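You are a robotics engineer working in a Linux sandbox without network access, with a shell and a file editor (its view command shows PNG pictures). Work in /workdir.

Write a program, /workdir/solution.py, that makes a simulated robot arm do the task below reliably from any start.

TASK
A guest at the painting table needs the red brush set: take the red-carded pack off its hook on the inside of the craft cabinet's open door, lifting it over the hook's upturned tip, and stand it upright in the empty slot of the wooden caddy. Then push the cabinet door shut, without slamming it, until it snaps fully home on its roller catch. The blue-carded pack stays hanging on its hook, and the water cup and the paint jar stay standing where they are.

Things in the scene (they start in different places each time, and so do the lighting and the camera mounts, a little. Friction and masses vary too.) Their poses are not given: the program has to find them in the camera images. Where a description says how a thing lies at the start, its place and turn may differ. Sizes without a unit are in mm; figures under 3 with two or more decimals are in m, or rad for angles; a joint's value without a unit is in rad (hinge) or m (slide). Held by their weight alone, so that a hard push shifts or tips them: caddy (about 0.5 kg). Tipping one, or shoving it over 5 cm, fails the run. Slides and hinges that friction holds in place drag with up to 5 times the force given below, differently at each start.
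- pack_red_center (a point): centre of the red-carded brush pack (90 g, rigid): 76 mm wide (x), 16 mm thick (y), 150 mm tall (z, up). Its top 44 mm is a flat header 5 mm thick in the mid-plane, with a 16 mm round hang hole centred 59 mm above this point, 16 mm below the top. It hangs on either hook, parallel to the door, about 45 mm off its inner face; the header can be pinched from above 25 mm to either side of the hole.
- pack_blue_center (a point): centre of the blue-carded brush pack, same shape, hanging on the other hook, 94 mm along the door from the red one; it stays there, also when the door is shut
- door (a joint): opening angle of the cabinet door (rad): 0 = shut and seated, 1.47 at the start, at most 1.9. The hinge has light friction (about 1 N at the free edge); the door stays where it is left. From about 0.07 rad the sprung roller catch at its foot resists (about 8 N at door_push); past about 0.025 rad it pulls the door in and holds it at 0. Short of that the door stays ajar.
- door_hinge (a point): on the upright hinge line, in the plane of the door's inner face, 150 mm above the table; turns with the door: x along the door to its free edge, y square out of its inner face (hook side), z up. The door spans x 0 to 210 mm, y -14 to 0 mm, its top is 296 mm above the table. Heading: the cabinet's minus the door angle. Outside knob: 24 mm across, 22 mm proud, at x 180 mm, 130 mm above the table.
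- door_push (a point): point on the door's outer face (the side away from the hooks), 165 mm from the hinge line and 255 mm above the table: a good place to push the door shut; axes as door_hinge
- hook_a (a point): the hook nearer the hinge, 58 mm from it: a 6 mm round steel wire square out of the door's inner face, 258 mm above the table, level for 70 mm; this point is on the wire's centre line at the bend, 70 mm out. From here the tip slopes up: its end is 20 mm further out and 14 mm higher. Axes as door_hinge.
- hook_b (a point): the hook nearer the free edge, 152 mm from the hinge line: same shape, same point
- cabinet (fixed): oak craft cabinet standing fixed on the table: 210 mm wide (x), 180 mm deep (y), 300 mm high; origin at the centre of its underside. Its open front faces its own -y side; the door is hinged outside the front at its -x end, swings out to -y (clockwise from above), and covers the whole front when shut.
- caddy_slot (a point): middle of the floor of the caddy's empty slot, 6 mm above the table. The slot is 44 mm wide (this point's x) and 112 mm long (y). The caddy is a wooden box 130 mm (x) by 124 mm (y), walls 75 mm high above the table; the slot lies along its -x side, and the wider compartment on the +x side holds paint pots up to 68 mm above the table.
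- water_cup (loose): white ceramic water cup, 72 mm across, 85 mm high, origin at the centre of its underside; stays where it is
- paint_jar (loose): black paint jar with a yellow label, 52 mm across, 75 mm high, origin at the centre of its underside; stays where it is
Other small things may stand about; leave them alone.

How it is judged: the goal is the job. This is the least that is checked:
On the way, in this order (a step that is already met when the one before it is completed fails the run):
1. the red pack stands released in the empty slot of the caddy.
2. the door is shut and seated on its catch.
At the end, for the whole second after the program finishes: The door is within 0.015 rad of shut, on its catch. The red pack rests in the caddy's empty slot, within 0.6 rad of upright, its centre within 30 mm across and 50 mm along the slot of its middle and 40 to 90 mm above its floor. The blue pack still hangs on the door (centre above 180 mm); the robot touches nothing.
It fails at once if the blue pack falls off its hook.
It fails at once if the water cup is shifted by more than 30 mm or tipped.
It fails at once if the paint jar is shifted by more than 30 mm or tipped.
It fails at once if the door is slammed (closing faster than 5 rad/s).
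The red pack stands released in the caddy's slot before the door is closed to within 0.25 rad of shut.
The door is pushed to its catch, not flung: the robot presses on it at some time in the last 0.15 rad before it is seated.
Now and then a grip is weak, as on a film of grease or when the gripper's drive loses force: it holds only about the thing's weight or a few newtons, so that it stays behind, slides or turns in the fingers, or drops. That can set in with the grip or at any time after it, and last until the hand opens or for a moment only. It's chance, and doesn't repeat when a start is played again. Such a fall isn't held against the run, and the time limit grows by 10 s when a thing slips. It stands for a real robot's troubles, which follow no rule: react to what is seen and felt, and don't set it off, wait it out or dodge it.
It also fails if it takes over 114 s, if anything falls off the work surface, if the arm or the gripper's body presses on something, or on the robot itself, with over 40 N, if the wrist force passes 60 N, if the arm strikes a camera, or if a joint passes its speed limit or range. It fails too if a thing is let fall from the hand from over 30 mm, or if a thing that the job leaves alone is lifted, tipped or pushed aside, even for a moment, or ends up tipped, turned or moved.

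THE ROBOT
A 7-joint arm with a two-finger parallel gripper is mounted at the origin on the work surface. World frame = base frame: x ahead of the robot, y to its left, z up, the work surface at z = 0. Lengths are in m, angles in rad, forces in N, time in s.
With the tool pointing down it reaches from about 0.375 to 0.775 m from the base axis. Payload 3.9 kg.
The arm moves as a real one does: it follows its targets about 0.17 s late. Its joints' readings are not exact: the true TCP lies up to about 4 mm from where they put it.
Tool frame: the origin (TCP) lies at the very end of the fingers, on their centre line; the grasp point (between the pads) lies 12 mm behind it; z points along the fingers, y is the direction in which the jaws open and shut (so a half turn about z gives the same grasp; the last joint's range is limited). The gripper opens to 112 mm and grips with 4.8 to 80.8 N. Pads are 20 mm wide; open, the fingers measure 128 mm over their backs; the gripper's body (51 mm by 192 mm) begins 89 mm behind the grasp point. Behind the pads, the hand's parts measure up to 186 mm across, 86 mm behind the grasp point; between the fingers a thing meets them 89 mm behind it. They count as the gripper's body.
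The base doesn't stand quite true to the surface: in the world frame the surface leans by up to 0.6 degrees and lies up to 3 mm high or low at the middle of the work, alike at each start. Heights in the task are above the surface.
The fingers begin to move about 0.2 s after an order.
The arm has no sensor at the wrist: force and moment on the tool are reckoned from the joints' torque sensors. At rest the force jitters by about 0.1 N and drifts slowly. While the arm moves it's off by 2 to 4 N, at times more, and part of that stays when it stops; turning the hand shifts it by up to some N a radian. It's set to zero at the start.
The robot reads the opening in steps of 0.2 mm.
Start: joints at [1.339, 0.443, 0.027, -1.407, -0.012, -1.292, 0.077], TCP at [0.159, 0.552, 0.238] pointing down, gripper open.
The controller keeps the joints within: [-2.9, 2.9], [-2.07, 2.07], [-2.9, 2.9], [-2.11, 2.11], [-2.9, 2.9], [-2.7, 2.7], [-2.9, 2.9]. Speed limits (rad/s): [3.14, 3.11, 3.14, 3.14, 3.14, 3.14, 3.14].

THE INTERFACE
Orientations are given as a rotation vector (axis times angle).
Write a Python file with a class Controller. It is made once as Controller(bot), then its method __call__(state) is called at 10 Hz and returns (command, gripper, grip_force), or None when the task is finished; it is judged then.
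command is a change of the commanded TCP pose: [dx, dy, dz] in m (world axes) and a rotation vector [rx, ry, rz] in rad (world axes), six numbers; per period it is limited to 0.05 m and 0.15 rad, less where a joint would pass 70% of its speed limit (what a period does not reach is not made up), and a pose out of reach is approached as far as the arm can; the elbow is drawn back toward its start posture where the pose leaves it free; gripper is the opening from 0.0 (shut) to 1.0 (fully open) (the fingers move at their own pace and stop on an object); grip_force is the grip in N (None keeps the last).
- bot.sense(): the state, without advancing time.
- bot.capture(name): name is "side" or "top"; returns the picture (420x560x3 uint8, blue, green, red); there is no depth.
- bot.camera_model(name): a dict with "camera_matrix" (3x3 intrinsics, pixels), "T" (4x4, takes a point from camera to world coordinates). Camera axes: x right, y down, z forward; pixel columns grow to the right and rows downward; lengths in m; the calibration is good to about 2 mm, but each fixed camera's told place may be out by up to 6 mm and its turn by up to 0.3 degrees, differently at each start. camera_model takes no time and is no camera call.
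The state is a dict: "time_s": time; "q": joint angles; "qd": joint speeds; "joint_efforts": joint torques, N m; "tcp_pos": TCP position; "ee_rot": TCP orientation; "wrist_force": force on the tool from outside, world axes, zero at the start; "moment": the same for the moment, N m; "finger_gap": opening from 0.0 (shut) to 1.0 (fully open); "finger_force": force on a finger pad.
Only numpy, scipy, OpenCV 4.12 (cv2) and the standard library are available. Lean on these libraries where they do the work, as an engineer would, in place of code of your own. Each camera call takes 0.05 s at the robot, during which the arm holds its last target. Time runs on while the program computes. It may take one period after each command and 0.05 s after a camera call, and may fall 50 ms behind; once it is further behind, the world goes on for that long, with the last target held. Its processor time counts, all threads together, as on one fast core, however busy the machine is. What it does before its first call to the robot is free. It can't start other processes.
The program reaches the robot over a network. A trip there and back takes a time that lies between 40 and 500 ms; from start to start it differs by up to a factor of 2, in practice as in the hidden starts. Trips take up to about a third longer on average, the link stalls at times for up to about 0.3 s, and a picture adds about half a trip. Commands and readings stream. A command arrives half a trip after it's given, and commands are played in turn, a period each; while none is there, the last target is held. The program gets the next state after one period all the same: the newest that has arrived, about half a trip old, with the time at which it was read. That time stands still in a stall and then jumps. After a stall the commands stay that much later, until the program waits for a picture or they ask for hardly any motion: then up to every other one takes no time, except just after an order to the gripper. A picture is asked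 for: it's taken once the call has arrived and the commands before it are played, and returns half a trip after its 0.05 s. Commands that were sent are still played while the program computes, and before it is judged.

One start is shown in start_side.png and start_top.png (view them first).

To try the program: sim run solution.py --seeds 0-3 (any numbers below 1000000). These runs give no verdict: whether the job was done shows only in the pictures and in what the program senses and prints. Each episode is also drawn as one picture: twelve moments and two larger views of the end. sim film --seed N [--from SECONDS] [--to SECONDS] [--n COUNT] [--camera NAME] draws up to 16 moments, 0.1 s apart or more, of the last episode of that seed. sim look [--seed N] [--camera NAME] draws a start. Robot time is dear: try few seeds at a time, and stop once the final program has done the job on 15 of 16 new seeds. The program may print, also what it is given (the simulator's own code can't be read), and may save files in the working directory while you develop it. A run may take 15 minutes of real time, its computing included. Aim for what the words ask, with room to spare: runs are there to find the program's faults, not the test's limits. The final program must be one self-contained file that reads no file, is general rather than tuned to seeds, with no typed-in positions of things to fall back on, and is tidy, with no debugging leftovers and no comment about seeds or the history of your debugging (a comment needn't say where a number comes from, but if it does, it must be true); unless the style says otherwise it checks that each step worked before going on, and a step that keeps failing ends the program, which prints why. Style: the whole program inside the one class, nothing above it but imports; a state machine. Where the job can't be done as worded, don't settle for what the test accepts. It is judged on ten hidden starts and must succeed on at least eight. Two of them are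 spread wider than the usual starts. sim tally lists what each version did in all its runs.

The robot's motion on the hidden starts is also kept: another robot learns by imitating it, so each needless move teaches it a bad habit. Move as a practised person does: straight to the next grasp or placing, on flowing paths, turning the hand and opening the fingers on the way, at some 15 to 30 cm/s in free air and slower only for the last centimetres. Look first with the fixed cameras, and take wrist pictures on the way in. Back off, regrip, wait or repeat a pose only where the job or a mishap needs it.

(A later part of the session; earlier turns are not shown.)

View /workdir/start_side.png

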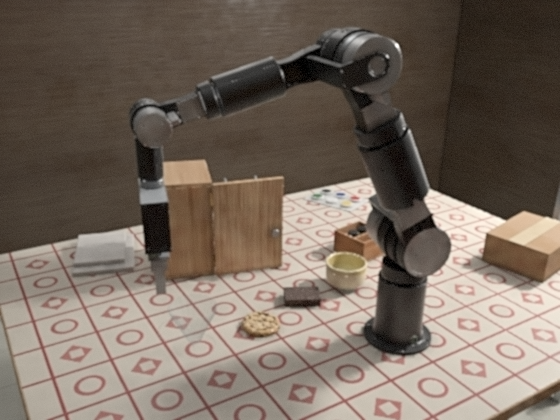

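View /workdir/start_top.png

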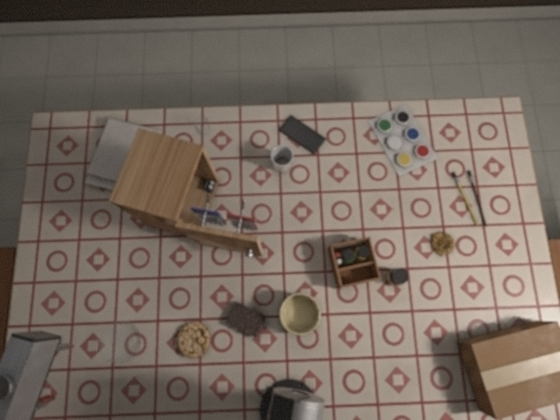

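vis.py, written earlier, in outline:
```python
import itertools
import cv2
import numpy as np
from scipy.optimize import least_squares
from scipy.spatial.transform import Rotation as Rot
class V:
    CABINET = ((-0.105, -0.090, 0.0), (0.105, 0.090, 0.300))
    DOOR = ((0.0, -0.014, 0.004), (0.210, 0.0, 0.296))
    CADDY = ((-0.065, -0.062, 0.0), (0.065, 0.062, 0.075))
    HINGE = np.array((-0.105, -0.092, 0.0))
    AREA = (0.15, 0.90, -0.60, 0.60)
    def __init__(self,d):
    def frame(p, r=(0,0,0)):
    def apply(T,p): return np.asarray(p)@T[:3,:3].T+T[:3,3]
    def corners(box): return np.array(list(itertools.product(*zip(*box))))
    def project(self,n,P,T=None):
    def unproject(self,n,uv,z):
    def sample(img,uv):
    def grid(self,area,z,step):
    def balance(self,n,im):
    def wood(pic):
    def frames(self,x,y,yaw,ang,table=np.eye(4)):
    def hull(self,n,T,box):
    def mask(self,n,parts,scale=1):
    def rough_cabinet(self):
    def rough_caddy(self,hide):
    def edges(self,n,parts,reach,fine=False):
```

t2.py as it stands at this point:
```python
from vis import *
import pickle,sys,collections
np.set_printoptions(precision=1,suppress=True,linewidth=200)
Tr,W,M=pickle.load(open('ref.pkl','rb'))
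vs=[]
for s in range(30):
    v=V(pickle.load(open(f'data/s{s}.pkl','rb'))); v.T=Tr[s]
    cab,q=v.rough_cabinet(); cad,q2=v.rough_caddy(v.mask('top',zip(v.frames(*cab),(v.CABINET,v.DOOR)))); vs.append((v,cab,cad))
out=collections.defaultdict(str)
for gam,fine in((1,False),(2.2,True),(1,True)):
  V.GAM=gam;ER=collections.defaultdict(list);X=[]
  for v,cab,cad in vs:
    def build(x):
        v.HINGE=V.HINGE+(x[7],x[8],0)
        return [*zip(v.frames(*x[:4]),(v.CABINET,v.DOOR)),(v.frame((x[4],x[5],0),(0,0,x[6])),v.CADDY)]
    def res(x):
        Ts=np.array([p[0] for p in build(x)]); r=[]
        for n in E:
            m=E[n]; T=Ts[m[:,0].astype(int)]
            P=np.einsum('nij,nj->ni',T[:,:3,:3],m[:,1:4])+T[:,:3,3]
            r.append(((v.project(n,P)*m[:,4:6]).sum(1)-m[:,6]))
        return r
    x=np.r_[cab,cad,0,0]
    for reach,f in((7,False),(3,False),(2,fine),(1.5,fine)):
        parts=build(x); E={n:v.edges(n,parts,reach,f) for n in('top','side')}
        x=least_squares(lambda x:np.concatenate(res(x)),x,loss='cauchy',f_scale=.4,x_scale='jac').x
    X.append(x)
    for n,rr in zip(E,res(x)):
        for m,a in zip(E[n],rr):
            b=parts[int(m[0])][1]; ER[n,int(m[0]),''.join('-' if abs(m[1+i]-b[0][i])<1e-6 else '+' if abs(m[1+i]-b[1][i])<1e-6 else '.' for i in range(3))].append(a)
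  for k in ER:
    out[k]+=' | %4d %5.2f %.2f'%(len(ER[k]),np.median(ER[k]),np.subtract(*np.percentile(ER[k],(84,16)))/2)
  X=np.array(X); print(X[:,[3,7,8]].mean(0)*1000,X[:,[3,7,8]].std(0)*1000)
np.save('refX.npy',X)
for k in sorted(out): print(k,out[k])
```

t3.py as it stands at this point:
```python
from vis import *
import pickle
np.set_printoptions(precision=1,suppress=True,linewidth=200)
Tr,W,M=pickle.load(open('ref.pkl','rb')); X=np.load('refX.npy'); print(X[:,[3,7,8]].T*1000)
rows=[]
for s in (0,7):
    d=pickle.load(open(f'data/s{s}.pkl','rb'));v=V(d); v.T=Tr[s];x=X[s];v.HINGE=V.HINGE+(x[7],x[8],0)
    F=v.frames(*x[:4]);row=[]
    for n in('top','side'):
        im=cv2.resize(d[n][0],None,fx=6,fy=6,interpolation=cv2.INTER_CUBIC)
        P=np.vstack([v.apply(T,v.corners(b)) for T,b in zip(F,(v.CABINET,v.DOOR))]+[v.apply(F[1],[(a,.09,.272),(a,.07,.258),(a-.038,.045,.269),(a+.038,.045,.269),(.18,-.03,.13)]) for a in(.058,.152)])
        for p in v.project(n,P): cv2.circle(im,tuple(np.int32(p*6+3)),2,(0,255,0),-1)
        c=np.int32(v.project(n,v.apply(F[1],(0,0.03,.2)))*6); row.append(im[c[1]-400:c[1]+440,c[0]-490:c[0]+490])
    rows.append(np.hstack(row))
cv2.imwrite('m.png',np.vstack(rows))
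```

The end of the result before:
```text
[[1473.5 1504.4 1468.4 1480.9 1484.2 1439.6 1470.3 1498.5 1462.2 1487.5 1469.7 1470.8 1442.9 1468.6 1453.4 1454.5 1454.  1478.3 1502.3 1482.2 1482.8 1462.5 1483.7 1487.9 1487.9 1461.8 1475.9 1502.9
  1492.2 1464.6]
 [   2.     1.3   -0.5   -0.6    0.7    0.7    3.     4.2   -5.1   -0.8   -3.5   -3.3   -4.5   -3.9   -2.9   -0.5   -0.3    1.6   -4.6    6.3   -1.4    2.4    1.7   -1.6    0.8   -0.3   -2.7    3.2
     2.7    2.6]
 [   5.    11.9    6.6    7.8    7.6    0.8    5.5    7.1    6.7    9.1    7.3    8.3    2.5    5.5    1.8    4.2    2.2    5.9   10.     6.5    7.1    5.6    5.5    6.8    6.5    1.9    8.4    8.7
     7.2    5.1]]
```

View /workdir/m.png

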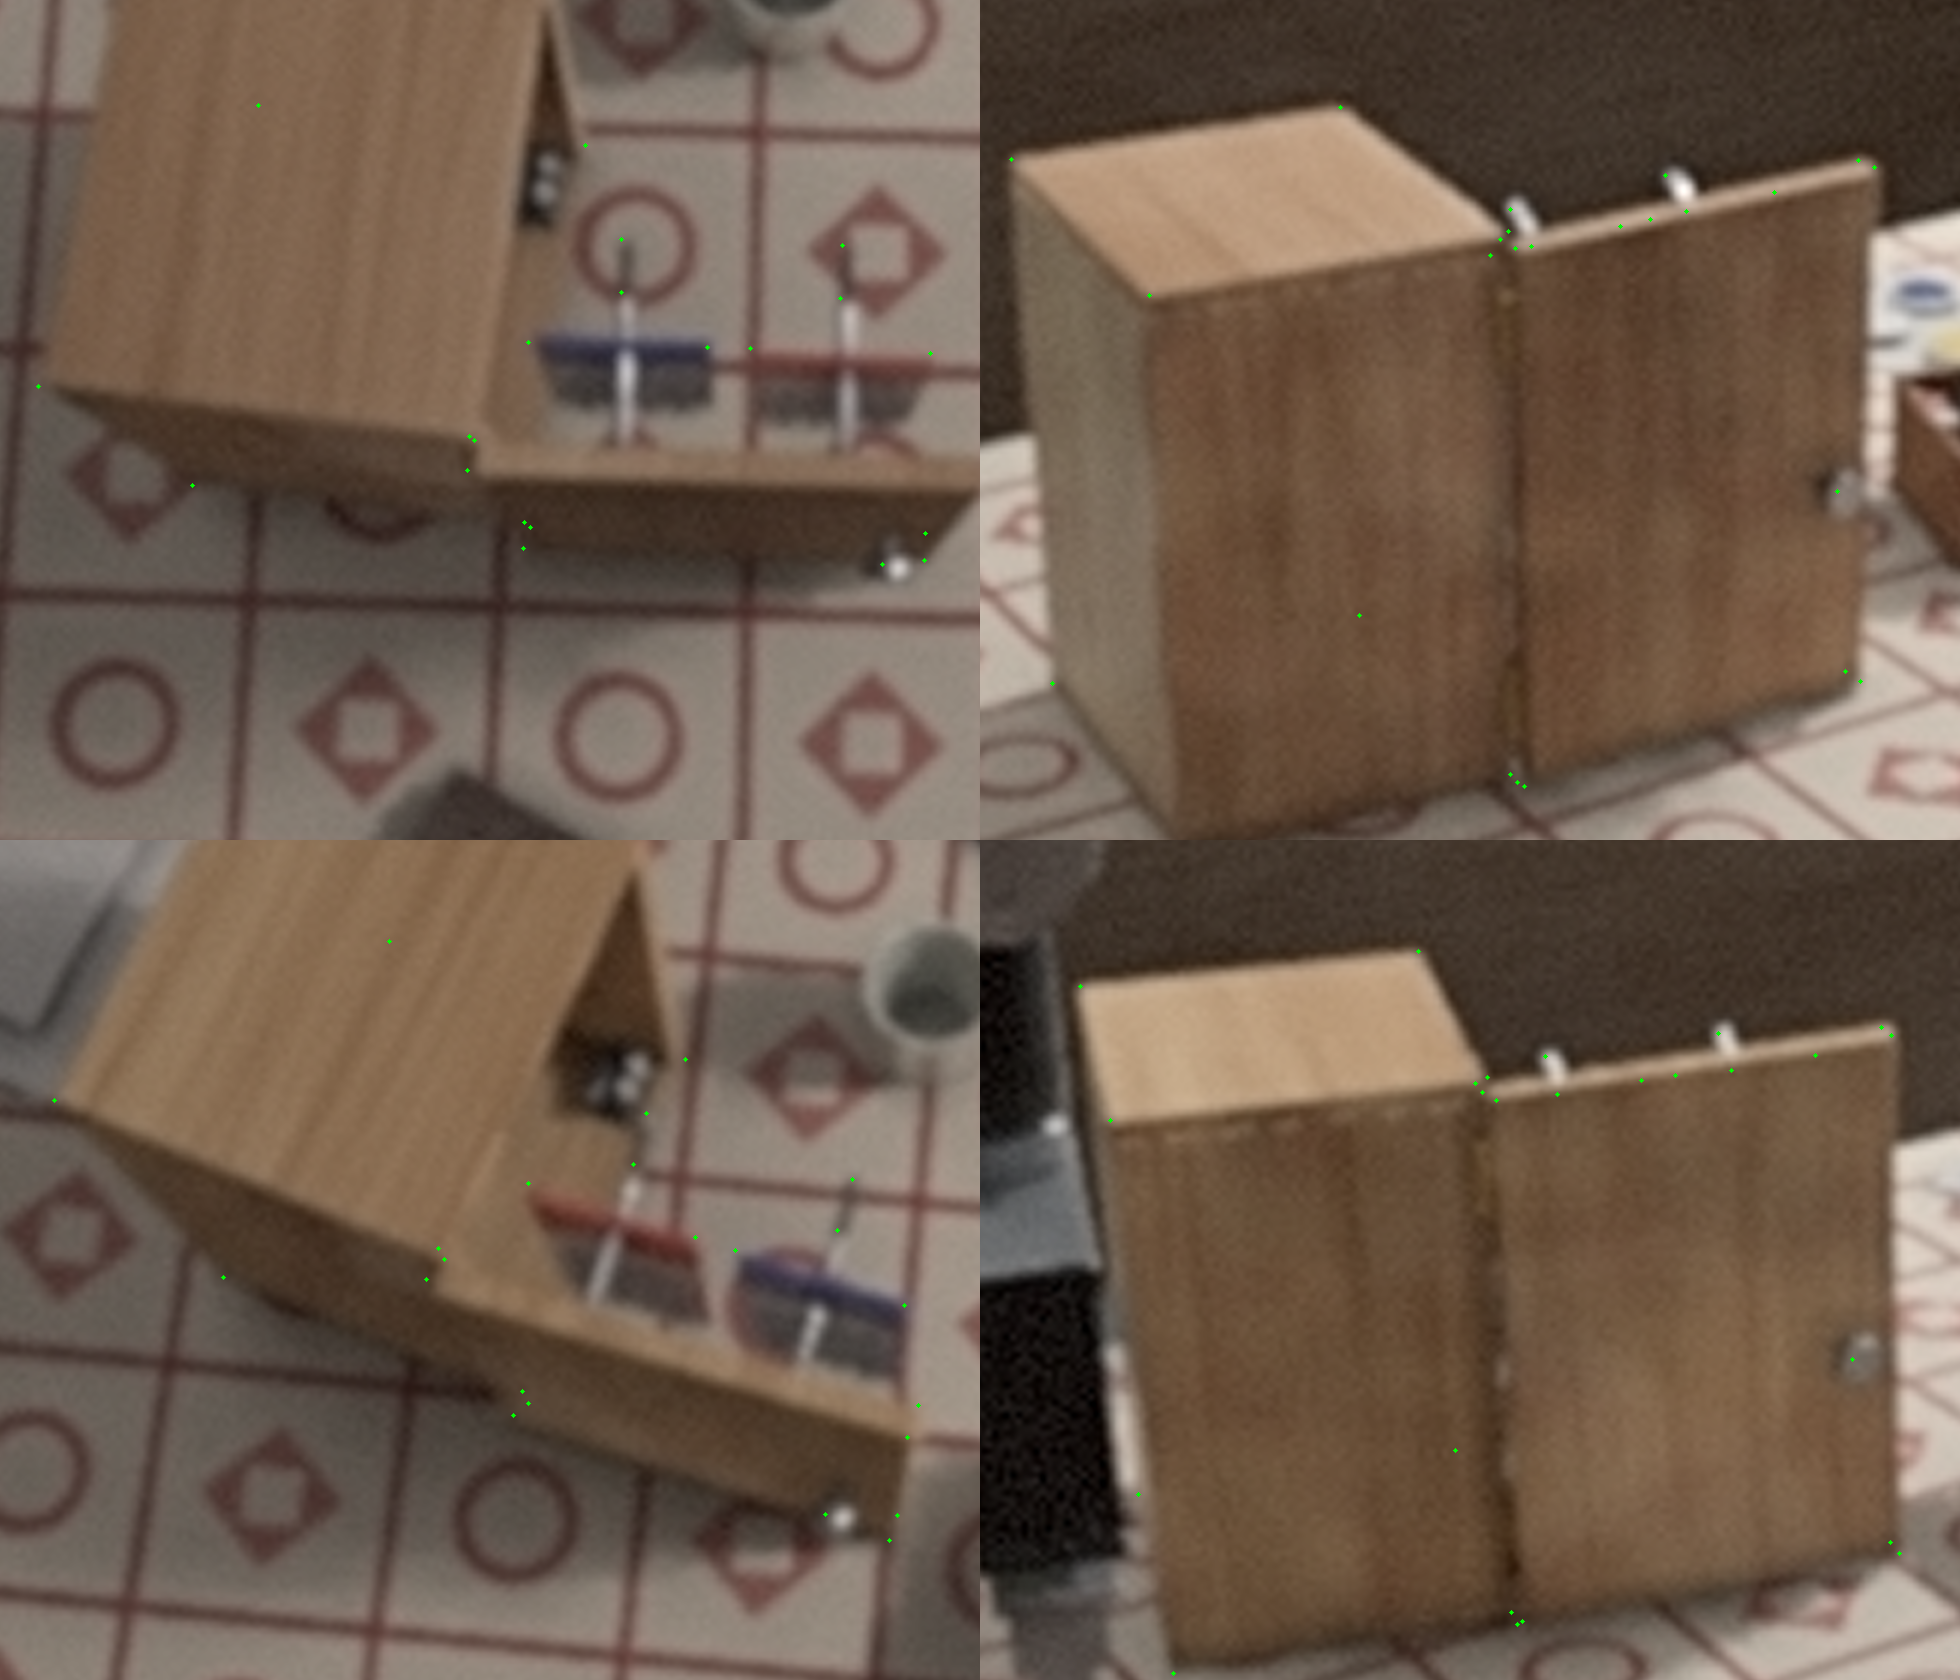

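```bash
cd /workdir; cat > t4.py <<'E'
from vis import *
import pickle,time,sys
np.set_printoptions(precision=1,suppress=True,linewidth=200)
Tr,W,M=pickle.load(open('ref.pkl','rb'))
V.GAM=2.2;V.HINGE=np.array((-.105,-.091,0))
def fit(v,cab,cad,free,wE):
    A,B=v.cloth(); T0=dict(v.T)
    sig=np.r_[np.full(12,.0025*free),.5,.5]
    def build(x):
        e=x[7:]*sig
        v.T={n:T0[n]@v.frame(c[:3],c[3:]) for n,c in(('top',e[:6]),('side',e[6:12]))}
        return [*zip(v.frames(*x[:4]),(v.CABINET,v.DOOR)),(v.frame((x[4],x[5],0),(0,0,x[6])),v.CADDY)],e
    def soft(r): return r/(1+r*r)**.4
    def res(x):
        parts,e=build(x); Ts=np.array([p[0] for p in parts]); r=[]
        for n,b in zip(E,e[12:]):
            m=E[n]; T=Ts[m[:,0].astype(int)]
            P=np.einsum('nij,nj->ni',T[:,:3,:3],m[:,1:4])+T[:,:3,3]
            r.append(wE*soft(((v.project(n,P)*m[:,4:6]).sum(1)-m[:,6]+b)/0.8))
        r.append(2*soft((v.project('side',v.unproject('top',A,0))-B).ravel()/0.3))
        return np.concatenate(r+[x[7:]])
    x=np.r_[cab,cad,sig*0]
    for reach,f in((7,[False]),(3,[False]),(2,[False,True])):
        parts=build(x)[0]; E={n:np.vstack([v.edges(n,parts,reach,k) for k in f]) for n in('top','side')}
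        x=least_squares(res,x,method='lm',max_nfev=600).x
    return x,*build(x)
R=[];tiles=[]
for s in range(30):
    d=pickle.load(open(f'data/s{s}.pkl','rb')); v=V(d)
    cab,q=v.rough_cabinet(); cad,q2=v.rough_caddy(v.mask('top',zip(v.frames(*cab),(v.CABINET,v.DOOR))))
    x,parts,e=fit(v,cab,cad,1,.7)
    D=parts[1][0]
    g=v.grid((0,.21,-.02,.11),.267,.001); p=v.sample(v.pic['top'],v.project('top',v.apply(D,g)))
    blue=p[...,0]-p[...,1]; red=p[...,2]-p[...,1]-1.5*np.maximum(p[...,1]-p[...,0],0)
    o=[]
    for f in(blue,red):
        k=cv2.GaussianBlur(cv2.blur(f,(75,7))-cv2.blur(f,(99,19)),(0,0),1.5); _,val,_,l=cv2.minMaxLoc(k[40:95,40:170]); o+=[l[0]+40-(58 if l[0]<65 else 152),l[1]+20,val*100]
    P=v.apply(D,(.1,.07,.258)); Q=v.apply(parts[2][0],(0,0,.075)); uv=v.project('top',P);uq=v.project('top',Q)
    v.T=Tr[s]; err=np.r_[(P-v.unproject('top',uv,.258))[:2],(Q-v.unproject('top',uq,.075))[:2]]
    R.append(np.r_[x[3]*1000,e[12:]*10,o,err*1000]);print(s,R[-1])
    t=np.uint8(np.clip(p[::-1]*200,0,255)).copy()
    for a in(58,152): t[::6,a]=(0,255,0)
    t[109,::6]=(0,255,0);t[109-45,::6]=(0,255,0)
    tiles.append(cv2.resize(t,None,fx=1.6,fy=1.6))
print(np.mean(R,0),np.std(R,0),sep='\n')
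cv2.imwrite('m.png',np.vstack([np.hstack(tiles[i:i+5]) for i in range(0,30,5)]))
E
OMP_NUM_THREADS=1 OPENBLAS_NUM_THREADS=1 python3 t4.py
```

View /workdir/m.png

```text
0 [1451.6   -2.    -1.9    1.    47.     5.7   -5.    40.     5.7    0.2   -2.9   -0.4   -2.7]
1 [1456.    -4.7   -2.4   -2.    44.     6.4   -3.    42.     8.5   -5.6   -1.6   -5.8   -0.1]
2 [1449.    -1.5   -2.6    1.    46.     5.8    0.    43.     5.6    0.2   -2.9   -0.7   -3.5]
3 [1464.    -0.9   -2.1   -1.    42.     6.5    1.    43.     7.7    0.5   -1.9   -0.5   -2.5]
4 [1442.3   -3.5   -3.3    2.    45.     4.8    1.    45.     7.    -7.    -3.1   -7.4   -1.9]
5 [1439.6    0.7   -1.8    0.    48.     7.5    5.    44.     6.6   -4.6   -1.7   -5.    -0.6]
6 [1467.5   -2.9   -4.1   -1.    43.     5.4    2.    45.     5.9   -3.8    0.9   -4.2    0.7]
7 [1425.6   -1.    -3.6    3.    44.     4.7    3.    45.     7.5   -4.3   -0.9   -4.1   -0.8]
8 [1459.7   -1.9   -3.     0.    45.     5.9    0.    42.     5.6   -2.4   -7.4   -3.3   -8. ]
9 [1456.6   -0.8   -2.9   -3.    45.     7.1    1.    44.     7.7   -0.1    3.5    0.6    3.7]
10 [1451.3   -2.    -2.     2.    46.     4.2    3.    46.     6.6   -1.2   -2.2   -2.4   -1.8]
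11 [1443.9   -1.7   -1.8    5.    42.     5.3    3.    44.     7.4   -1.    -2.9   -0.5   -2.9]
12 [1454.3   -0.9   -2.5    0.    44.     5.3    0.    47.     7.7   -3.     0.8   -3.     0.9]
13 [1456.2   -1.9   -2.     3.    43.     4.8    4.    47.     7.4    0.7   -0.8    0.8   -1.2]
14 [1452.6    2.9   -2.    -1.    46.     6.2   -2.    46.     7.7   -1.7    3.    -0.8    3.3]
15 [1449.     0.7   -2.6    3.    47.     4.2    2.    48.     6.3   -0.6   -3.6   -1.5   -4.3]
16 [1454.5   -0.9   -2.6    0.    46.     6.4    0.    47.     8.7   -2.4   -5.2   -2.    -6. ]
17 [1457.6   -4.1   -1.7    0.    46.     4.4    0.    42.     7.2   -4.9   -2.    -5.3   -2.1]
18 [1452.5   -2.1   -4.4    3.    45.     6.     3.    42.     7.9   -4.    -0.4   -4.1    0.4]
19 [1417.1   -1.5   -3.8    4.    42.     3.7    3.    47.     5.6    0.8    2.2    1.4    3.4]
20 [1462.3   -2.1   -2.8   -1.    45.     5.9    4.    41.     6.4   -0.    -1.8    0.1   -2.7]
21 [1438.5   -3.    -2.4    1.    46.     4.7   -2.    40.     4.8   -0.2   -1.8   -0.4   -2.5]
22 [1453.7   -2.2   -1.3    0.    42.     5.6   -1.    44.     8.3   -4.4   -5.    -4.9   -4.7]
23 [1457.9   -3.    -2.9    0.    43.     4.9    0.    44.     8.9   -3.4   -5.4   -4.1   -5.3]
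24 [1454.1   -0.7   -4.6   -5.    47.     5.2   -2.    40.     7.4   -5.5    1.4   -4.7    1.9]
25 [1447.    -1.    -1.9   -1.    44.     6.1    0.    44.     5.9   -4.5   -0.8   -4.6   -0.1]
26 [1448.2   -2.4   -3.5    1.    44.     4.9   -1.    44.     7.8   -8.    -1.    -8.4   -0.1]
27 [1457.4   -3.4   -3.2    0.    46.     4.8   -2.    47.     7.5   -4.    -1.    -4.6   -1.4]
28 [1456.3   -2.5   -3.9    2.    42.     4.4    0.    45.     7.9   -4.     3.2   -3.6    3.3]
29 [1413.7   -0.1   -3.9    5.    46.     4.6    2.    45.     6.9   -1.6   -2.5   -2.    -1.5]
[1449.7   -1.7   -2.8    0.7   44.7    5.4    0.6   44.1    7.1   -2.7   -1.5   -2.8   -1.3]
[12.3  1.5  0.9  2.2  1.7  0.9  2.3  2.2  1.   2.4  2.5  2.4  2.8]
```

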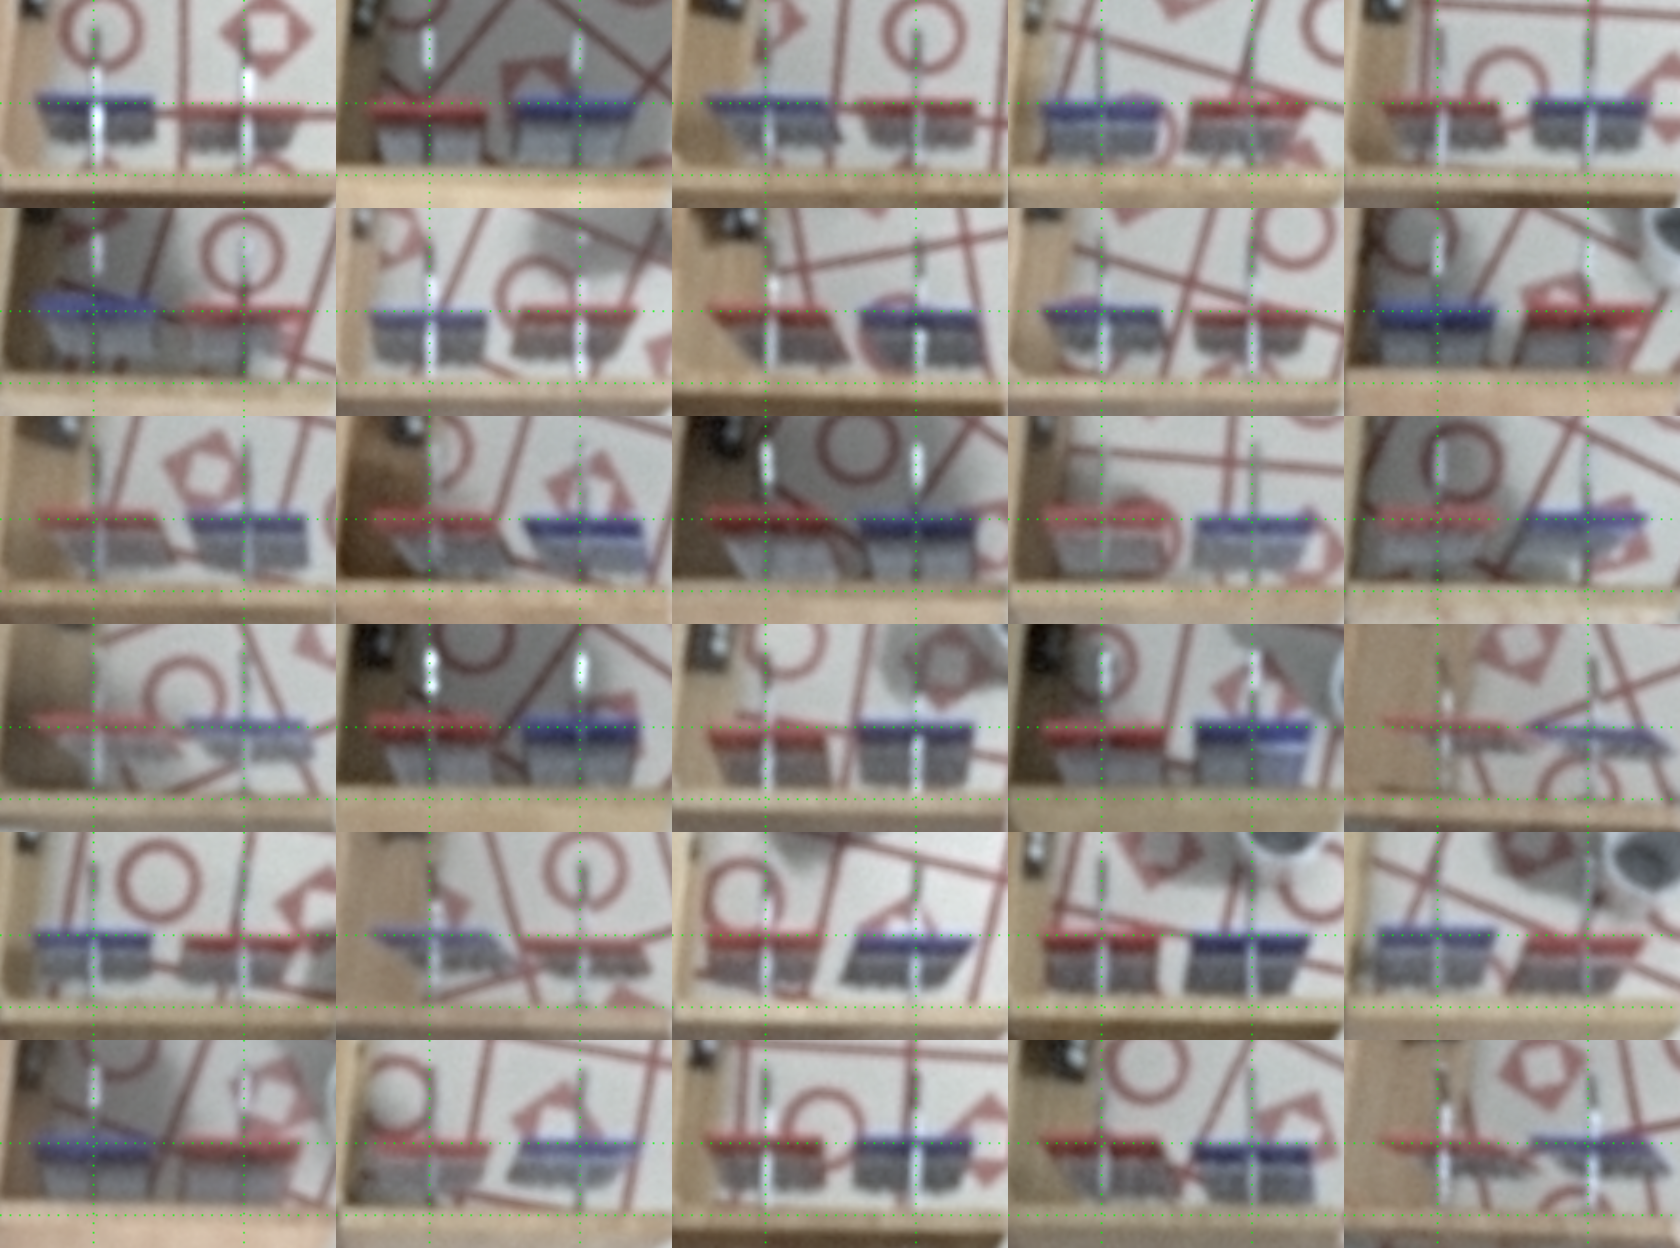

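```bash
cd /workdir; cat > solution.py <<'E'
import itertools

import cv2
import numpy as np
from scipy.optimize import least_squares
from scipy.spatial.transform import Rotation


class Controller:
    """Moves the red brush pack from its hook to the caddy, then shuts the cabinet door.

    A state machine: each state is a generator that yields one command per period and
    returns the name of the next state. A hand pose is (x, y, z, heading, lean, swing):
    lean and swing turn the downward-pointing tool about its own x and y axes.
    """

    # Boxes are (low corner, high corner) in the thing's own frame.
    CABINET = ((-0.105, -0.090, 0.0), (0.105, 0.090, 0.300))
    DOOR = ((0.0, -0.014, 0.004), (0.210, 0.0, 0.296))
    CADDY = ((-0.065, -0.062, 0.0), (0.065, 0.062, 0.075))
    HINGE = (-0.105, -0.091, 0.0)       # cabinet frame
    SLOT = (-0.037, 0.0, 0.006)         # caddy frame
    HOOKS = (0.058, 0.152)              # along the door
    HOLE_Z = 0.253                      # centre of the hole of a hanging pack
    HOLE_UP = 0.059                     # hole above the pack's centre
    AREA = (0.15, 0.90, -0.60, 0.60)    # x and y range that is searched

    PERIOD = 0.1
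    MAX_GAP = 0.112
    PINCH_GAP = 0.034
    GRIP = 25.0
    FAST = 0.28
    CLEAR_Z = 0.335                     # fingertips pass over cabinet and door

    def __init__(self, bot):
        cv2.setNumThreads(1)
        self.bot = bot
        models = {name: bot.camera_model(name) for name in ("top", "side")}
        self.intrinsics = {n: np.array(m["camera_matrix"]) for n, m in models.items()}
        self.cameras = {n: np.array(m["T"]) for n, m in models.items()}
        self.pictures = {}
        self.white = {}
        self.sensed = None
        self.pose = None
        self.gap = self.MAX_GAP
        self.state = "look"
        self.steps = self.look()

    def __call__(self, state):
        self.sensed = state
        if self.pose is None:
            self.pose = self.pose_of(self.frame(state["tcp_pos"], state["ee_rot"]), 0.0)
        while self.state != "end":
            try:
                return next(self.steps)
            except StopIteration as finished:
                self.state = finished.value
                if self.state != "end":
                    self.steps = getattr(self, self.state)()
        return None

    # ---------------------------------------------------------------- states

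    def look(self):
        self.photograph("top", "side")
        self.survey()
        self.find_headers()
        yield self.command()
        return "reach"

    def reach(self):
        heading = self.wrap(self.heading(self.door) + np.pi, self.pose[3])
        grasp = np.r_[self.apply(self.door, (self.hook + 0.026, self.pack_out, 0.239)), heading, 0, 0]
        over = self.at_height(grasp, self.CLEAR_Z + 0.015)
        rise = self.at_height(self.pose + 0.15 * (over - self.pose), self.CLEAR_Z + 0.015)
        self.gap = self.PINCH_GAP
        yield from self.move([(rise, self.FAST, 0.06), (over, self.FAST, 0.04),
                              (self.at_height(grasp, 0.275), 0.15, 0.01), (grasp, 0.08, 0)])
        return "grip"

    def grip(self):
        yield from self.wait(0.6)
        self.photograph("top", "side")
        self.gap = 0.0
        yield from self.wait(1.2)
        centre = self.door @ self.frame((self.hook, self.pack_out, self.HOLE_Z - self.HOLE_UP))
        self.held = np.linalg.inv(self.tool(self.pose)) @ centre
        return "unhook"

    def unhook(self):
        def hole_at(along, out, height, tilt):
            hole = self.door @ self.frame((self.hook + along, out, height), (tilt, 0, 0))
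            return self.carrying(hole @ self.frame((0, 0, -self.HOLE_UP)))
        yield from self.move([(hole_at(0, self.pack_out + 0.004, 0.2578, 0.03), 0.03, 0.003),
                              (hole_at(0, 0.072, 0.258, 0.33), 0.04, 0.004),
                              (hole_at(0, 0.106, 0.2818, 0.33), 0.04, 0.004),
                              (hole_at(0.01, 0.125, 0.285, 0.25), 0.1, 0)])
        return "carry"

    def carry(self):
        stand = self.caddy @ self.frame(np.add(self.SLOT, (0, 0, 0.075)), (0, 0, -np.pi / 2))
        self.stand = self.carrying(stand)
        above = self.at_height(self.stand, self.stand[2] + 0.095)
        past = np.r_[self.apply(self.door, (0.28, 0.135, 0.26)), (self.pose[3] + above[3]) / 2, 0, 0]
        yield from self.move([(past, self.FAST, 0.05), (above, self.FAST, 0)])
        yield from self.wait(0.4)
        self.photograph("top", "side")
        return "place"

    def place(self):
        yield from self.move([(self.at_height(self.stand, self.stand[2] + 0.008), 0.12, 0)])
        base = self.sensed["wrist_force"][2]
        yield from self.move([(self.at_height(self.stand, self.stand[2] - 0.005), 0.005, 0)],
                             lambda: self.sensed["wrist_force"][2] > base + 5)
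        yield from self.wait(0.6)
        self.gap = self.PINCH_GAP
        yield from self.wait(0.8)
        return "push"

    def push(self):
        heading = self.wrap(self.heading(self.cabinet) + np.pi / 2, self.pose[3])
        def at(angle, off=0.0):
            back = 0.014 + 0.010 * abs(np.cos(angle)) + 0.008 * abs(np.sin(angle)) + off
            return np.r_[self.apply(self.door_at(angle), (0.165, -back, 0.258)), heading, 0, 0]
        start = at(self.angle, 0.03)
        yield from self.move([(self.at_height(self.pose, 0.34), self.FAST, 0.05), (self.at_height(start, 0.34), self.FAST, 0.03), (start, 0.2, 0)])
        self.gap = 0
        yield from self.wait(0.5)
        self.photograph("top", "side")
        yield from self.move([(at(a), 0.15, 0.02) for a in np.linspace(self.angle, 0.13, 10)])
        yield from self.wait(0.5)
        inward = self.cabinet[:3, 1]
        yield from self.move([(at(-0.05), 0.005, 0)], lambda: -self.sensed["wrist_force"] @ inward > 22)
        yield from self.wait(0.5)
        yield from self.move([(at(0, 0.03), 0.1, 0.015), (self.at_height(at(0, 0.06), 0.33), 0.2, 0)])
        self.photograph("top", "side")
        return "end"

    # ---------------------------------------------------------------- motion

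    def command(self, pose=None):
        """The command that takes the target to the pose, or holds it."""
        pose = self.pose if pose is None else pose
        change = self.tool(pose)[:3, :3] @ self.tool(self.pose)[:3, :3].T
        delta = np.r_[pose[:3] - self.pose[:3], Rotation.from_matrix(change).as_rotvec()]
        self.pose = pose
        return delta, self.gap / self.MAX_GAP, self.GRIP

    def wait(self, seconds, until=None):
        """Holds still; returns True as soon as until() does."""
        for _ in range(round(seconds / self.PERIOD)):
            if until and until():
                return True
            yield self.command()
        return False

    def move(self, waypoints, until=None):
        """Follows waypoints (pose, speed, corner radius); returns True if until() stopped it."""
        for pose in self.plan(waypoints):
            if until and until():
                return True
            yield self.command(pose)
        return False

    def plan(self, waypoints):
        """One pose per period along a path with rounded corners and bounded acceleration."""
        accel, turn_rate = 0.7, 1.0
        poses = [self.pose] + [w[0] for w in waypoints]
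        path, limit = [self.pose], [0.0]
        share = np.linspace(0, 1, 21)[1:, None]
        for i, (corner, speed, radius) in enumerate(waypoints):
            after, next_speed = waypoints[min(i + 1, len(waypoints) - 1)][:2]
            enter, leave = [corner + (p - corner) * min(0.49, radius / (self.distance(p, corner) + 1e-9))
                            for p in (poses[i], after)]
            path.extend(path[-1] + share * (enter - path[-1]))
            limit.extend([speed] * len(share))
            if radius:
                path.extend(corner + (1 - share) ** 2 * (enter - corner) + share ** 2 * (leave - corner))
                limit.extend(np.linspace(speed, next_speed, len(share)))
        path, limit = np.array(path), np.array(limit)
        steps = np.diff(path, axis=0)
        turns = np.linalg.norm(steps[:, 3:], axis=1) + 1e-9
        lengths = np.maximum(np.linalg.norm(steps[:, :3], axis=1), 0.02 * turns) + 1e-9
        bends = np.linalg.norm(np.diff(steps[:, :3] / lengths[:, None], axis=0), axis=1) + 1e-9
        limit[1:] = np.minimum(limit[1:], turn_rate * lengths / turns)
        limit[1:-1] = np.minimum(limit[1:-1], np.sqrt(accel * (lengths[1:] + lengths[:-1]) / bends))
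        limit[-1] = 0.0
        gain = 2 * accel * np.r_[0, np.cumsum(lengths)]
        speeds = np.sqrt((limit ** 2 + abs(gain[:, None] - gain)).min(axis=1))
        times = np.r_[0, np.cumsum(2 * lengths / (speeds[1:] + speeds[:-1]))]
        ticks = np.linspace(0, times[-1], int(np.ceil(times[-1] / self.PERIOD)) + 1)[1:]
        return np.column_stack([np.interp(ticks, times, column) for column in path.T])

    # -------------------------------------------------------------- geometry

    @staticmethod
    def frame(position, rotvec=(0, 0, 0)):
        matrix = np.eye(4)
        matrix[:3, :3] = cv2.Rodrigues(np.array(rotvec, float))[0]
        matrix[:3, 3] = position
        return matrix

    @staticmethod
    def apply(frame, points):
        return np.asarray(points) @ frame[:3, :3].T + frame[:3, 3]

    @staticmethod
    def local(frame, points):
        return (np.asarray(points) - frame[:3, 3]) @ frame[:3, :3]

    @staticmethod
    def heading(frame):
        return np.arctan2(frame[1, 0], frame[0, 0])

    @staticmethod
    def wrap(angle, near, period=2 * np.pi):
        return angle - period * np.round((angle - near) / period)

    @staticmethod
    def distance(a, b):
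        return np.linalg.norm(a[:3] - b[:3])

    @staticmethod
    def at_height(pose, z):
        return np.r_[pose[:2], z, pose[3:]]

    @staticmethod
    def corners(box):
        return np.array(list(itertools.product(*zip(*box))))

    def tool(self, pose):
        turn = Rotation.from_euler("ZXY", pose[3:] + (0, np.pi, 0))
        return self.frame(pose[:3], turn.as_rotvec())

    def pose_of(self, tool, near):
        heading, lean, swing = Rotation.from_matrix(tool[:3, :3]).as_euler("ZXY")
        return np.r_[tool[:3, 3], self.wrap(heading, near), self.wrap(lean - np.pi, 0), swing]

    def carrying(self, pack):
        """The hand pose that puts the held pack at the given frame."""
        return self.pose_of(pack @ np.linalg.inv(self.held), np.arctan2(pack[1, 3], pack[0, 3]))

    def door_at(self, angle):
        return self.cabinet @ self.frame(self.HINGE, (0, 0, -angle))

    # ---------------------------------------------------------------- vision

    def photograph(self, *names):
        """Takes pictures, scaled so that the tablecloth's white is 1."""
        for name in names:
            picture = np.float32(self.bot.capture(name))
            if name not in self.white:
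                table = self.sample(picture, self.project(name, self.grid((0, 0.8, -0.6, 0.6), 0, 0.015)))
                low, high = np.percentile(table[..., 0], (60, 90))
                self.white[name] = np.median(table[(table[..., 0] >= low) & (table[..., 0] <= high)], axis=0)
            self.pictures[name] = picture / self.white[name]

    def project(self, name, points):
        rays = self.local(self.cameras[name], points) @ self.intrinsics[name].T
        return rays[..., :2] / rays[..., 2:]

    def unproject(self, name, pixels, z):
        camera = self.cameras[name]
        rays = np.insert(np.asarray(pixels, float), 2, 1.0, axis=-1)
        rays = rays @ (camera[:3, :3] @ np.linalg.inv(self.intrinsics[name])).T
        return camera[:3, 3] + rays * (z - camera[2, 3]) / rays[..., 2:]

    @staticmethod
    def sample(image, pixels):
        return cv2.remap(image, np.float32(pixels), None, cv2.INTER_LINEAR, borderMode=cv2.BORDER_REPLICATE)

    @staticmethod
    def grid(area, z, step):
        x, y = np.meshgrid(np.arange(area[0], area[1] + step / 2, step),
                           np.arange(area[2], area[3] + step / 2, step))
        return np.dstack([x, y, np.full_like(x, z)])

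    def outline(self, name, frame, box):
        """The corners of a box that lie on its outline, and their pixels."""
        corners = self.corners(box)
        pixels = np.float32(self.project(name, self.apply(frame, corners)))
        order = cv2.convexHull(pixels, returnPoints=False).ravel()
        return corners[order], pixels[order]

    def silhouette(self, name, parts, scale=1):
        mask = np.zeros(np.array(self.pictures[name].shape[:2]) // scale, np.uint8)
        for frame, box in parts:
            pixels = (self.outline(name, frame, box)[1] + 0.5) / scale - 0.5
            cv2.fillConvexPoly(mask, np.int32(pixels * 16), 1, shift=4)
        return mask

    def wood(self, name):
        blue, green, _ = cv2.split(cv2.GaussianBlur(self.pictures[name], (0, 0), 0.8))
        return np.clip(((green - blue) / (green + 0.05) - 0.03) / 0.07, 0, 1)

    def set_cabinet(self, x, y, heading, angle):
        self.cabinet = self.frame((x, y, 0), (0, 0, heading))
        self.angle = angle
        self.door = self.door_at(angle)
        return [(self.cabinet, self.CABINET), (self.door, self.DOOR)]

    def set_caddy(self, x, y, heading):
        self.caddy = self.frame((x, y, 0), (0, 0, heading))
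        return [(self.caddy, self.CADDY)]

    def rough_cabinet(self):
        """Matches the outline of cabinet and door to the wood seen from above."""
        wood = self.wood("top")
        places = self.grid(self.AREA, 0.3, 0.01)
        tall = self.sample(wood, self.project("top", places))
        tall *= 0.5 + self.sample(self.wood("side"), self.project("side", places - (0, 0, 0.2)))
        x, y, _ = places.reshape(-1, 3)[cv2.blur(tall, (19, 19), borderType=cv2.BORDER_CONSTANT).argmax()]
        heading, angle, pad = 0.0, 1.47, 8
        for scale, turns, swings in ((4, np.linspace(-3.1, 3.1, 49), [0.0]),
                                     (2, np.linspace(-0.15, 0.15, 7), np.linspace(-0.4, 0.4, 9)),
                                     (1, (-0.025, 0, 0.025), (-0.05, 0, 0.05))):
            small = cv2.resize(wood, None, fx=1 / scale, fy=1 / scale, interpolation=cv2.INTER_AREA)
            small = np.pad(small - 0.5, pad)
            centre = self.project("top", (x, y, 0.3))
            matches = []
            for turn, swing in itertools.product(turns, swings):
                mask = self.silhouette("top", self.set_cabinet(x, y, heading + turn, angle + swing), scale)
                u, v, width, height = cv2.boundingRect(mask)
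                scores = cv2.matchTemplate(small[v:v + height + 2 * pad, u:u + width + 2 * pad],
                                           np.float32(mask[v:v + height, u:u + width]), cv2.TM_CCORR)
                _, score, _, shift = cv2.minMaxLoc(scores)
                place = self.unproject("top", centre + (np.array(shift) - pad) * scale, 0.3)
                matches.append((score, 2 * score / mask.sum(), *place[:2], heading + turn, angle + swing))
            _, quality, x, y, heading, angle = max(matches)
        return quality, (x, y, heading, angle)

    def rough_caddy(self, hidden):
        """Matches the caddy's rim, divider and pots to the picture from above."""
        picture, step = self.pictures["top"], 0.003
        blue, green, red = cv2.split(cv2.GaussianBlur(picture, (0, 0), 0.7))
        brown = np.minimum((red - green) / 0.25, (green - blue) / 0.12) / (green + 0.05)
        brown = np.clip(brown, 0, 1) * (1 - hidden)
        detail = cv2.GaussianBlur(red, (0, 0), 0.5) - cv2.GaussianBlur(red, (0, 0), 2)
        places = self.grid(self.AREA, 0.075, 0.005)
        plan = self.sample(brown, self.project("top", places))
        x, y, _ = places.reshape(-1, 3)[(cv2.blur(plan, (27, 27)) - 1.5 * cv2.blur(plan, (51, 51))).argmax()]

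        across, along, _ = cv2.split(self.grid((-0.078, 0.078) * 2, 0, step / 3))
        box, slot, compartment, pots = [
            np.float32((abs(across - middle) < half_x) & (abs(along) < half_y))
            for middle, half_x, half_y in ((0, 0.065, 0.062), (self.SLOT[0], 0.022, 0.056),
                                           (0.025, 0.034, 0.056), (0.022, 0.022, 0.052))]
        colour, shade = [cv2.GaussianBlur(model, (0, 0), 3)[::3, ::3]
                         for model in (box - pots, -0.4 * box - 0.35 * (slot + compartment))]
        pairs = ((brown, colour), (detail, shade - cv2.GaussianBlur(shade, (0, 0), 2)))
        window = self.grid((-0.114, 0.114) * 2, 0.075, step)
        matches = []
        for heading in np.arange(-np.pi, np.pi, 0.05):
            frame = self.frame((x, y, 0), (0, 0, heading))
            pixels = self.project("top", self.apply(frame, window))
            scores = np.mean([cv2.matchTemplate(self.sample(image, pixels), model, cv2.TM_CCOEFF_NORMED)
                              for image, model in pairs], axis=0)
            _, score, _, shift = cv2.minMaxLoc(scores)
            place = self.apply(frame, np.r_[(np.array(shift) - len(scores) // 2) * step, 0])
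            matches.append((score, (*place[:2], heading)))
        return max(matches)

    def find_edges(self, name, parts, reach, by_brightness):
        """Seeks the outlines of the parts within reach pixels of where they are expected.

        Rows: part index, point in the part's frame, normal in the picture, edge's place along it.
        """
        picture = self.pictures[name]
        image = (cv2.cvtColor(picture, cv2.COLOR_BGR2GRAY) ** 2.2 / 5 if by_brightness
                 else picture[..., 1] - picture[..., 0])
        outlines = [self.outline(name, *part) for part in parts]
        offsets = np.arange(-reach - 1.5, reach + 1.6, 0.25)
        kernel = np.r_[-np.ones(6), 0, np.ones(6)] / 6
        rows = []
        for index, (corners, pixels) in enumerate(outlines):
            others = [other[1] for k, other in enumerate(outlines) if k != index]
            for start, end, line in zip(corners, np.roll(corners, -1, 0), np.roll(pixels, -1, 0) - pixels):
                length = np.linalg.norm(line)
                if length < 12:
                    continue
                normal = np.array([line[1], -line[0]]) / length
                patch = offsets[:, None] * normal + np.arange(-3, 4)[:, None, None] * line / length
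                for share in np.linspace(6 / length, 1 - 6 / length, int(length / 7)):
                    point = start + share * (end - start)
                    pixel = self.project(name, self.apply(parts[index][0], point))
                    if any(cv2.pointPolygonTest(o, tuple(pixel + 2 * normal), True) > -3 for o in others):
                        continue
                    slope = np.convolve(self.sample(image, pixel + patch).mean(axis=0), kernel, "valid")
                    slope = abs(slope) if by_brightness else slope
                    peak = slope.argmax()
                    if 0 < peak < len(slope) - 1 and slope[peak] > 0.012:
                        rows.append((index, *point, *normal, pixel @ normal + offsets[peak + 6]))
        return np.reshape(rows, (-1, 7))

    def edge_errors(self, name, parts, edges):
        frames = np.array([frame for frame, _ in parts])[edges[:, 0].astype(int)]
        points = np.einsum("nij,nj->ni", frames[:, :3, :3], edges[:, 1:4]) + frames[:, :3, 3]
        return (self.project(name, points) * edges[:, 4:6]).sum(axis=1) - edges[:, 6]

    def match_cloth(self):
        """Pixels at which the top and the side camera see the same spots of the tablecloth."""
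        step, half, reach = 0.004, 14, 7
        places = self.grid((-0.1, 0.9, -0.7, 0.8), 0, step)
        top, side = [cv2.GaussianBlur(self.sample(np.log(self.pictures[name][..., 1] + 0.05),
                                                  self.project(name, places)), (0, 0), blur)
                     for name, blur in (("top", 1.0), ("side", 0.5))]
        wide = half + reach
        pairs = []
        for v, u in itertools.product(*[range(wide, size - wide, 20) for size in top.shape]):
            scores = cv2.matchTemplate(side[v - wide:v + wide + 1, u - wide:u + wide + 1],
                                       top[v - half:v + half + 1, u - half:u + half + 1], cv2.TM_CCOEFF_NORMED)
            _, score, _, (i, j) = cv2.minMaxLoc(scores)
            if score < 0.85 or not (0 < i < 2 * reach and 0 < j < 2 * reach):
                continue
            dy, dx = np.gradient(scores[j - 1:j + 2, i - 1:i + 2], edge_order=2)
            curvature = np.array([np.gradient(d)[::-1] for d in (dx, dy)])[..., 1, 1]
            if np.linalg.eigvalsh(curvature)[1] < -0.02:
                shift = np.array((i, j)) - reach - np.linalg.solve(curvature, (dx[1, 1], dy[1, 1]))
                pairs.append((self.project("top", places[v, u]),
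                              self.project("side", places[v, u] + np.r_[shift * step, 0])))
        pairs = np.reshape(pairs, (-1, 2, 2))
        size = np.array(self.pictures["top"].shape[1::-1])
        return pairs[((pairs > 20) & (pairs < size - 20)).all(axis=(1, 2))]

    def survey(self):
        """Fits cabinet, door, caddy and the cameras' mounting errors to both pictures."""
        cabinet_quality, cabinet = self.rough_cabinet()
        caddy_quality, caddy = self.rough_caddy(self.silhouette("top", self.set_cabinet(*cabinet)))
        if cabinet_quality < 0.5 or caddy_quality < 0.35:
            return False
        cloth, told = self.match_cloth(), dict(self.cameras)

        def scene(x):
            for name, error in zip(told, 0.0025 * x[7:19].reshape(2, 6)):
                self.cameras[name] = told[name] @ self.frame(error[:3], error[3:])
            return self.set_cabinet(*x[:4]) + self.set_caddy(*x[4:7])

        def robust(errors):
            return errors / (1 + errors ** 2) ** 0.4

        def residuals(x, edges):
            parts = scene(x)
            outlines = [self.edge_errors(name, parts, edges[name]) + inset
                        for name, inset in zip(told, 0.5 * x[19:])]
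            spots = self.project("side", self.unproject("top", cloth[:, 0], 0)) - cloth[:, 1]
            return np.r_[0.7 * robust(np.concatenate(outlines) / 0.8), 2 * robust(spots.ravel() / 0.3), x[7:]]

        x = np.r_[cabinet, caddy, np.zeros(14)]
        for reach, kinds in ((7, [False]), (3, [False]), (2, [False, True])):
            parts = scene(x)
            edges = {name: np.vstack([self.find_edges(name, parts, reach, kind) for kind in kinds])
                     for name in told}
            x = least_squares(residuals, x, args=(edges,), method="lm", ftol=1e-4, max_nfev=300).x
        scene(x)
        return True

    def find_headers(self):
        places = self.grid((0, 0.21, 0, 0.1), 0.267, 0.001)
        blue, green, red = cv2.split(self.sample(self.pictures["top"], self.project("top", self.apply(self.door, places))))
        bars = [cv2.GaussianBlur(cv2.blur(f, (75, 7)) - cv2.blur(f, (99, 19)), (0, 0), 1.5)[15:80, [58, 152]]
                for f in (red - green - 1.5 * np.maximum(green - blue, 0), blue - green)]
        index = np.argmax(bars[0].max(axis=0) - bars[1].max(axis=0))
        self.hook = self.HOOKS[index]
        self.pack_out = 0.016 + 0.001 * bars[0][:, index].argmax()
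E
cat > wrap.txt <<'E'

import pickle as _pk, traceback as _tb
_Base=Controller
class _Bot:
    def __init__(s,b,o): s.b=b; s.o=o
    def camera_model(s,n): return s.b.camera_model(n)
    def sense(s): return s.b.sense()
    def capture(s,n):
        im=s.b.capture(n); s.o._pics.append((n,s.o.state,len(s.o._log),im,s.b.sense(),s.o._snap())); return im
class Controller(_Base):
    def __init__(s,bot):
        s._log=[];s._pics=[];s._last=None;s._m={n:bot.camera_model(n) for n in('top','side')}
        s._key='%08d'%int(abs(np.array(s._m['top']['T'])[0,3])*1e8); print('KEY',s._key); s._seq=[]
        _Base.__init__(s,_Bot(bot,s))
    def _snap(s): return {k:(dict(v) if isinstance(v,dict) else v) for k,v in s.__dict__.items() if k[0]!='_' and k not in('bot','steps','pictures','before')}
    def _dump(s): _pk.dump(dict(log=s._log,pics=s._pics,m=s._m,attr=s._snap()),open('/workdir/runs/%s.pkl'%s._key,'wb'))
    def __call__(s,st):
        try: r=_Base.__call__(s,st)
        except Exception: print(_tb.format_exc()); r=None
        s._log.append((s.state,st,s.pose.copy(),s.gap))
        if s.state!=s._last: s._last=s.state; s._seq.append('%s@%.1f'%(s.state,st['time_s']))
        if r is None: print(' '.join(s._seq))
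        if r is None or len(s._log)%20==0: s._dump()
        return r
E
cat > run.sh <<'E'
#!/bin/bash
mkdir -p runs; cat solution.py $2 wrap.txt > dev.py
sim run dev.py --seeds $1 > log.txt; grep -v -e KEY -e printed: log.txt | sed 's/(forces smoothed.*limit)//'
awk '/^seed/{s=$2; sub(":","",s)} /KEY/{print "mv runs/"$2".pkl runs/r"s".pkl"}' log.txt | sh
E
chmod +x run.sh; cat > show.py <<'E'
import pickle,sys,numpy as np
d=pickle.load(open(f'runs/r{sys.argv[1]}.pkl','rb'))
f=lambda a,k=1,p='%6.1f':' '.join(p%(x*k) for x in a)
for i,(n,st,p,g) in enumerate(d['log']):
    if len(sys.argv)>2 and n not in sys.argv[2:]: continue
    print(i,n[:6],'%.2f'%st['time_s'],f(p[:3],1000),'|',f(st['tcp_pos'],1000),'|F',f(st['wrist_force'],1,'%5.1f'),'|M',f(st['moment'],1000,'%4.0f'),'|%.0f %.1f %.1f'%(g*1000,st['finger_gap']*112,st['finger_force']))
E
time bash run.sh 0; python3 show.py 0
```

```text
seed 0: stopped at 4.02 s: the arm or the gripper's body pressed on something with over 40 N (gripper body/arm wrist3 on cabinet_c1) (4.02 s, 0.38 s of it while the program computed)
  peaks : {'wrist_N': 45.05, 'joint_speed': 0.27}
seed 0 drawn, picture: /workdir/pics/film_31_0.png
1 run
0 look 0.00  159.2  552.1  237.8 |  159.2  552.1  237.8 |F   0.0   0.0   0.0 |M   -3   -2   -5 |112 112.0 0.0
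1 reach 1.47  160.4  549.7  240.8 |  159.2  552.1  237.8 |F   0.1  -0.0   0.0 |M   -9    2   -3 |34 112.0 0.0
2 reach 1.54  163.5  543.8  248.0 |  159.2  552.1  237.8 |F   0.1  -0.1  -0.0 |M  -14  -16    7 |34 112.0 0.0
3 reach 1.67  168.9  533.5  260.5 |  159.2  552.1  237.8 |F   0.1  -0.0  -0.0 |M  -10  -27   -3 |34 112.0 0.0
4 reach 1.77  174.9  521.9  274.5 |  159.2  552.1  237.8 |F   0.1  -0.0  -0.1 |M    8  -23    5 |34 112.0 0.0
5 reach 1.84  180.9  510.4  288.6 |  159.2  552.2  237.8 |F   0.1  -0.0  -0.1 |M    8  -28    8 |34 112.0 0.0
6 reach 1.94  186.9  498.8  302.7 |  159.2  551.8  237.9 |F  -0.2   0.7  -0.7 |M   92  -13    7 |34 112.0 0.0
7 reach 2.06  193.0  487.1  315.9 |  159.9  548.2  242.9 |F  -1.1   0.9  -3.0 |M   84   41  -12 |34 110.0 0.0
8 reach 2.14  199.1  475.3  326.5 |  162.2  544.0  250.7 |F  -1.0   1.7  -3.1 |M  227  -67  -50 |34 101.4 0.0
9 reach 2.26  205.2  463.5  334.6 |  167.3  534.0  263.5 |F  -1.7   1.1  -2.1 |M  161   25  -40 |34 87.2 0.0
10 reach 2.36  211.3  451.8  340.7 |  173.3  523.8  275.5 |F  -0.8   0.9  -3.5 |M  134 -305  -38 |34 74.8 0.0
11 reach 2.42  217.4  440.2  345.1 |  177.0  516.5  284.1 |F  -0.4   0.8  -2.3 |M  156 -360  -49 |34 66.4 0.0
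12 reach 2.55  223.4  428.5  348.0 |  184.3  502.4  300.9 |F   0.5   0.7  -2.9 |M  139 -687  -66 |34 50.8 0.0
13 reach 2.67  229.5  416.9  349.6 |  191.3  489.4  315.3 |F  -0.2   1.3  -3.3 |M  222 -775 -116 |34 37.2 0.0
14 reach 2.75  235.5  405.3  350.0 |  195.9  480.0  324.3 |F  -0.3   0.4  -2.7 |M   74 -815  -19 |34 34.5 0.0
15 reach 2.86  241.5  393.7  350.0 |  202.3  467.4  333.9 |F  -0.7   0.8  -3.3 |M  101 -929  -75 |34 34.1 0.0
16 reach 2.96  247.6  382.2  350.0 |  208.4  455.7  340.6 |F  -0.2   0.5  -2.9 |M   28 -1043  -45 |34 34.1 0.0
17 reach 3.06  253.6  370.6  350.0 |  214.7  444.6  345.6 |F   1.5   0.7  -4.2 |M   17 -1475 -158 |34 34.1 0.0
18 reach 3.16  259.6  359.0  350.0 |  221.6  434.6  350.1 |F  -0.3   0.4  -3.5 |M  -64 -1307  -14 |34 34.1 0.0
19 reach 3.23  265.6  347.4  350.0 |  226.2  426.1  351.9 |F  -0.1   0.5  -3.0 |M  -54 -1256  -62 |34 33.9 0.0

real	0m5.668s
user	0m0.026s
sys	0m0.017s
```

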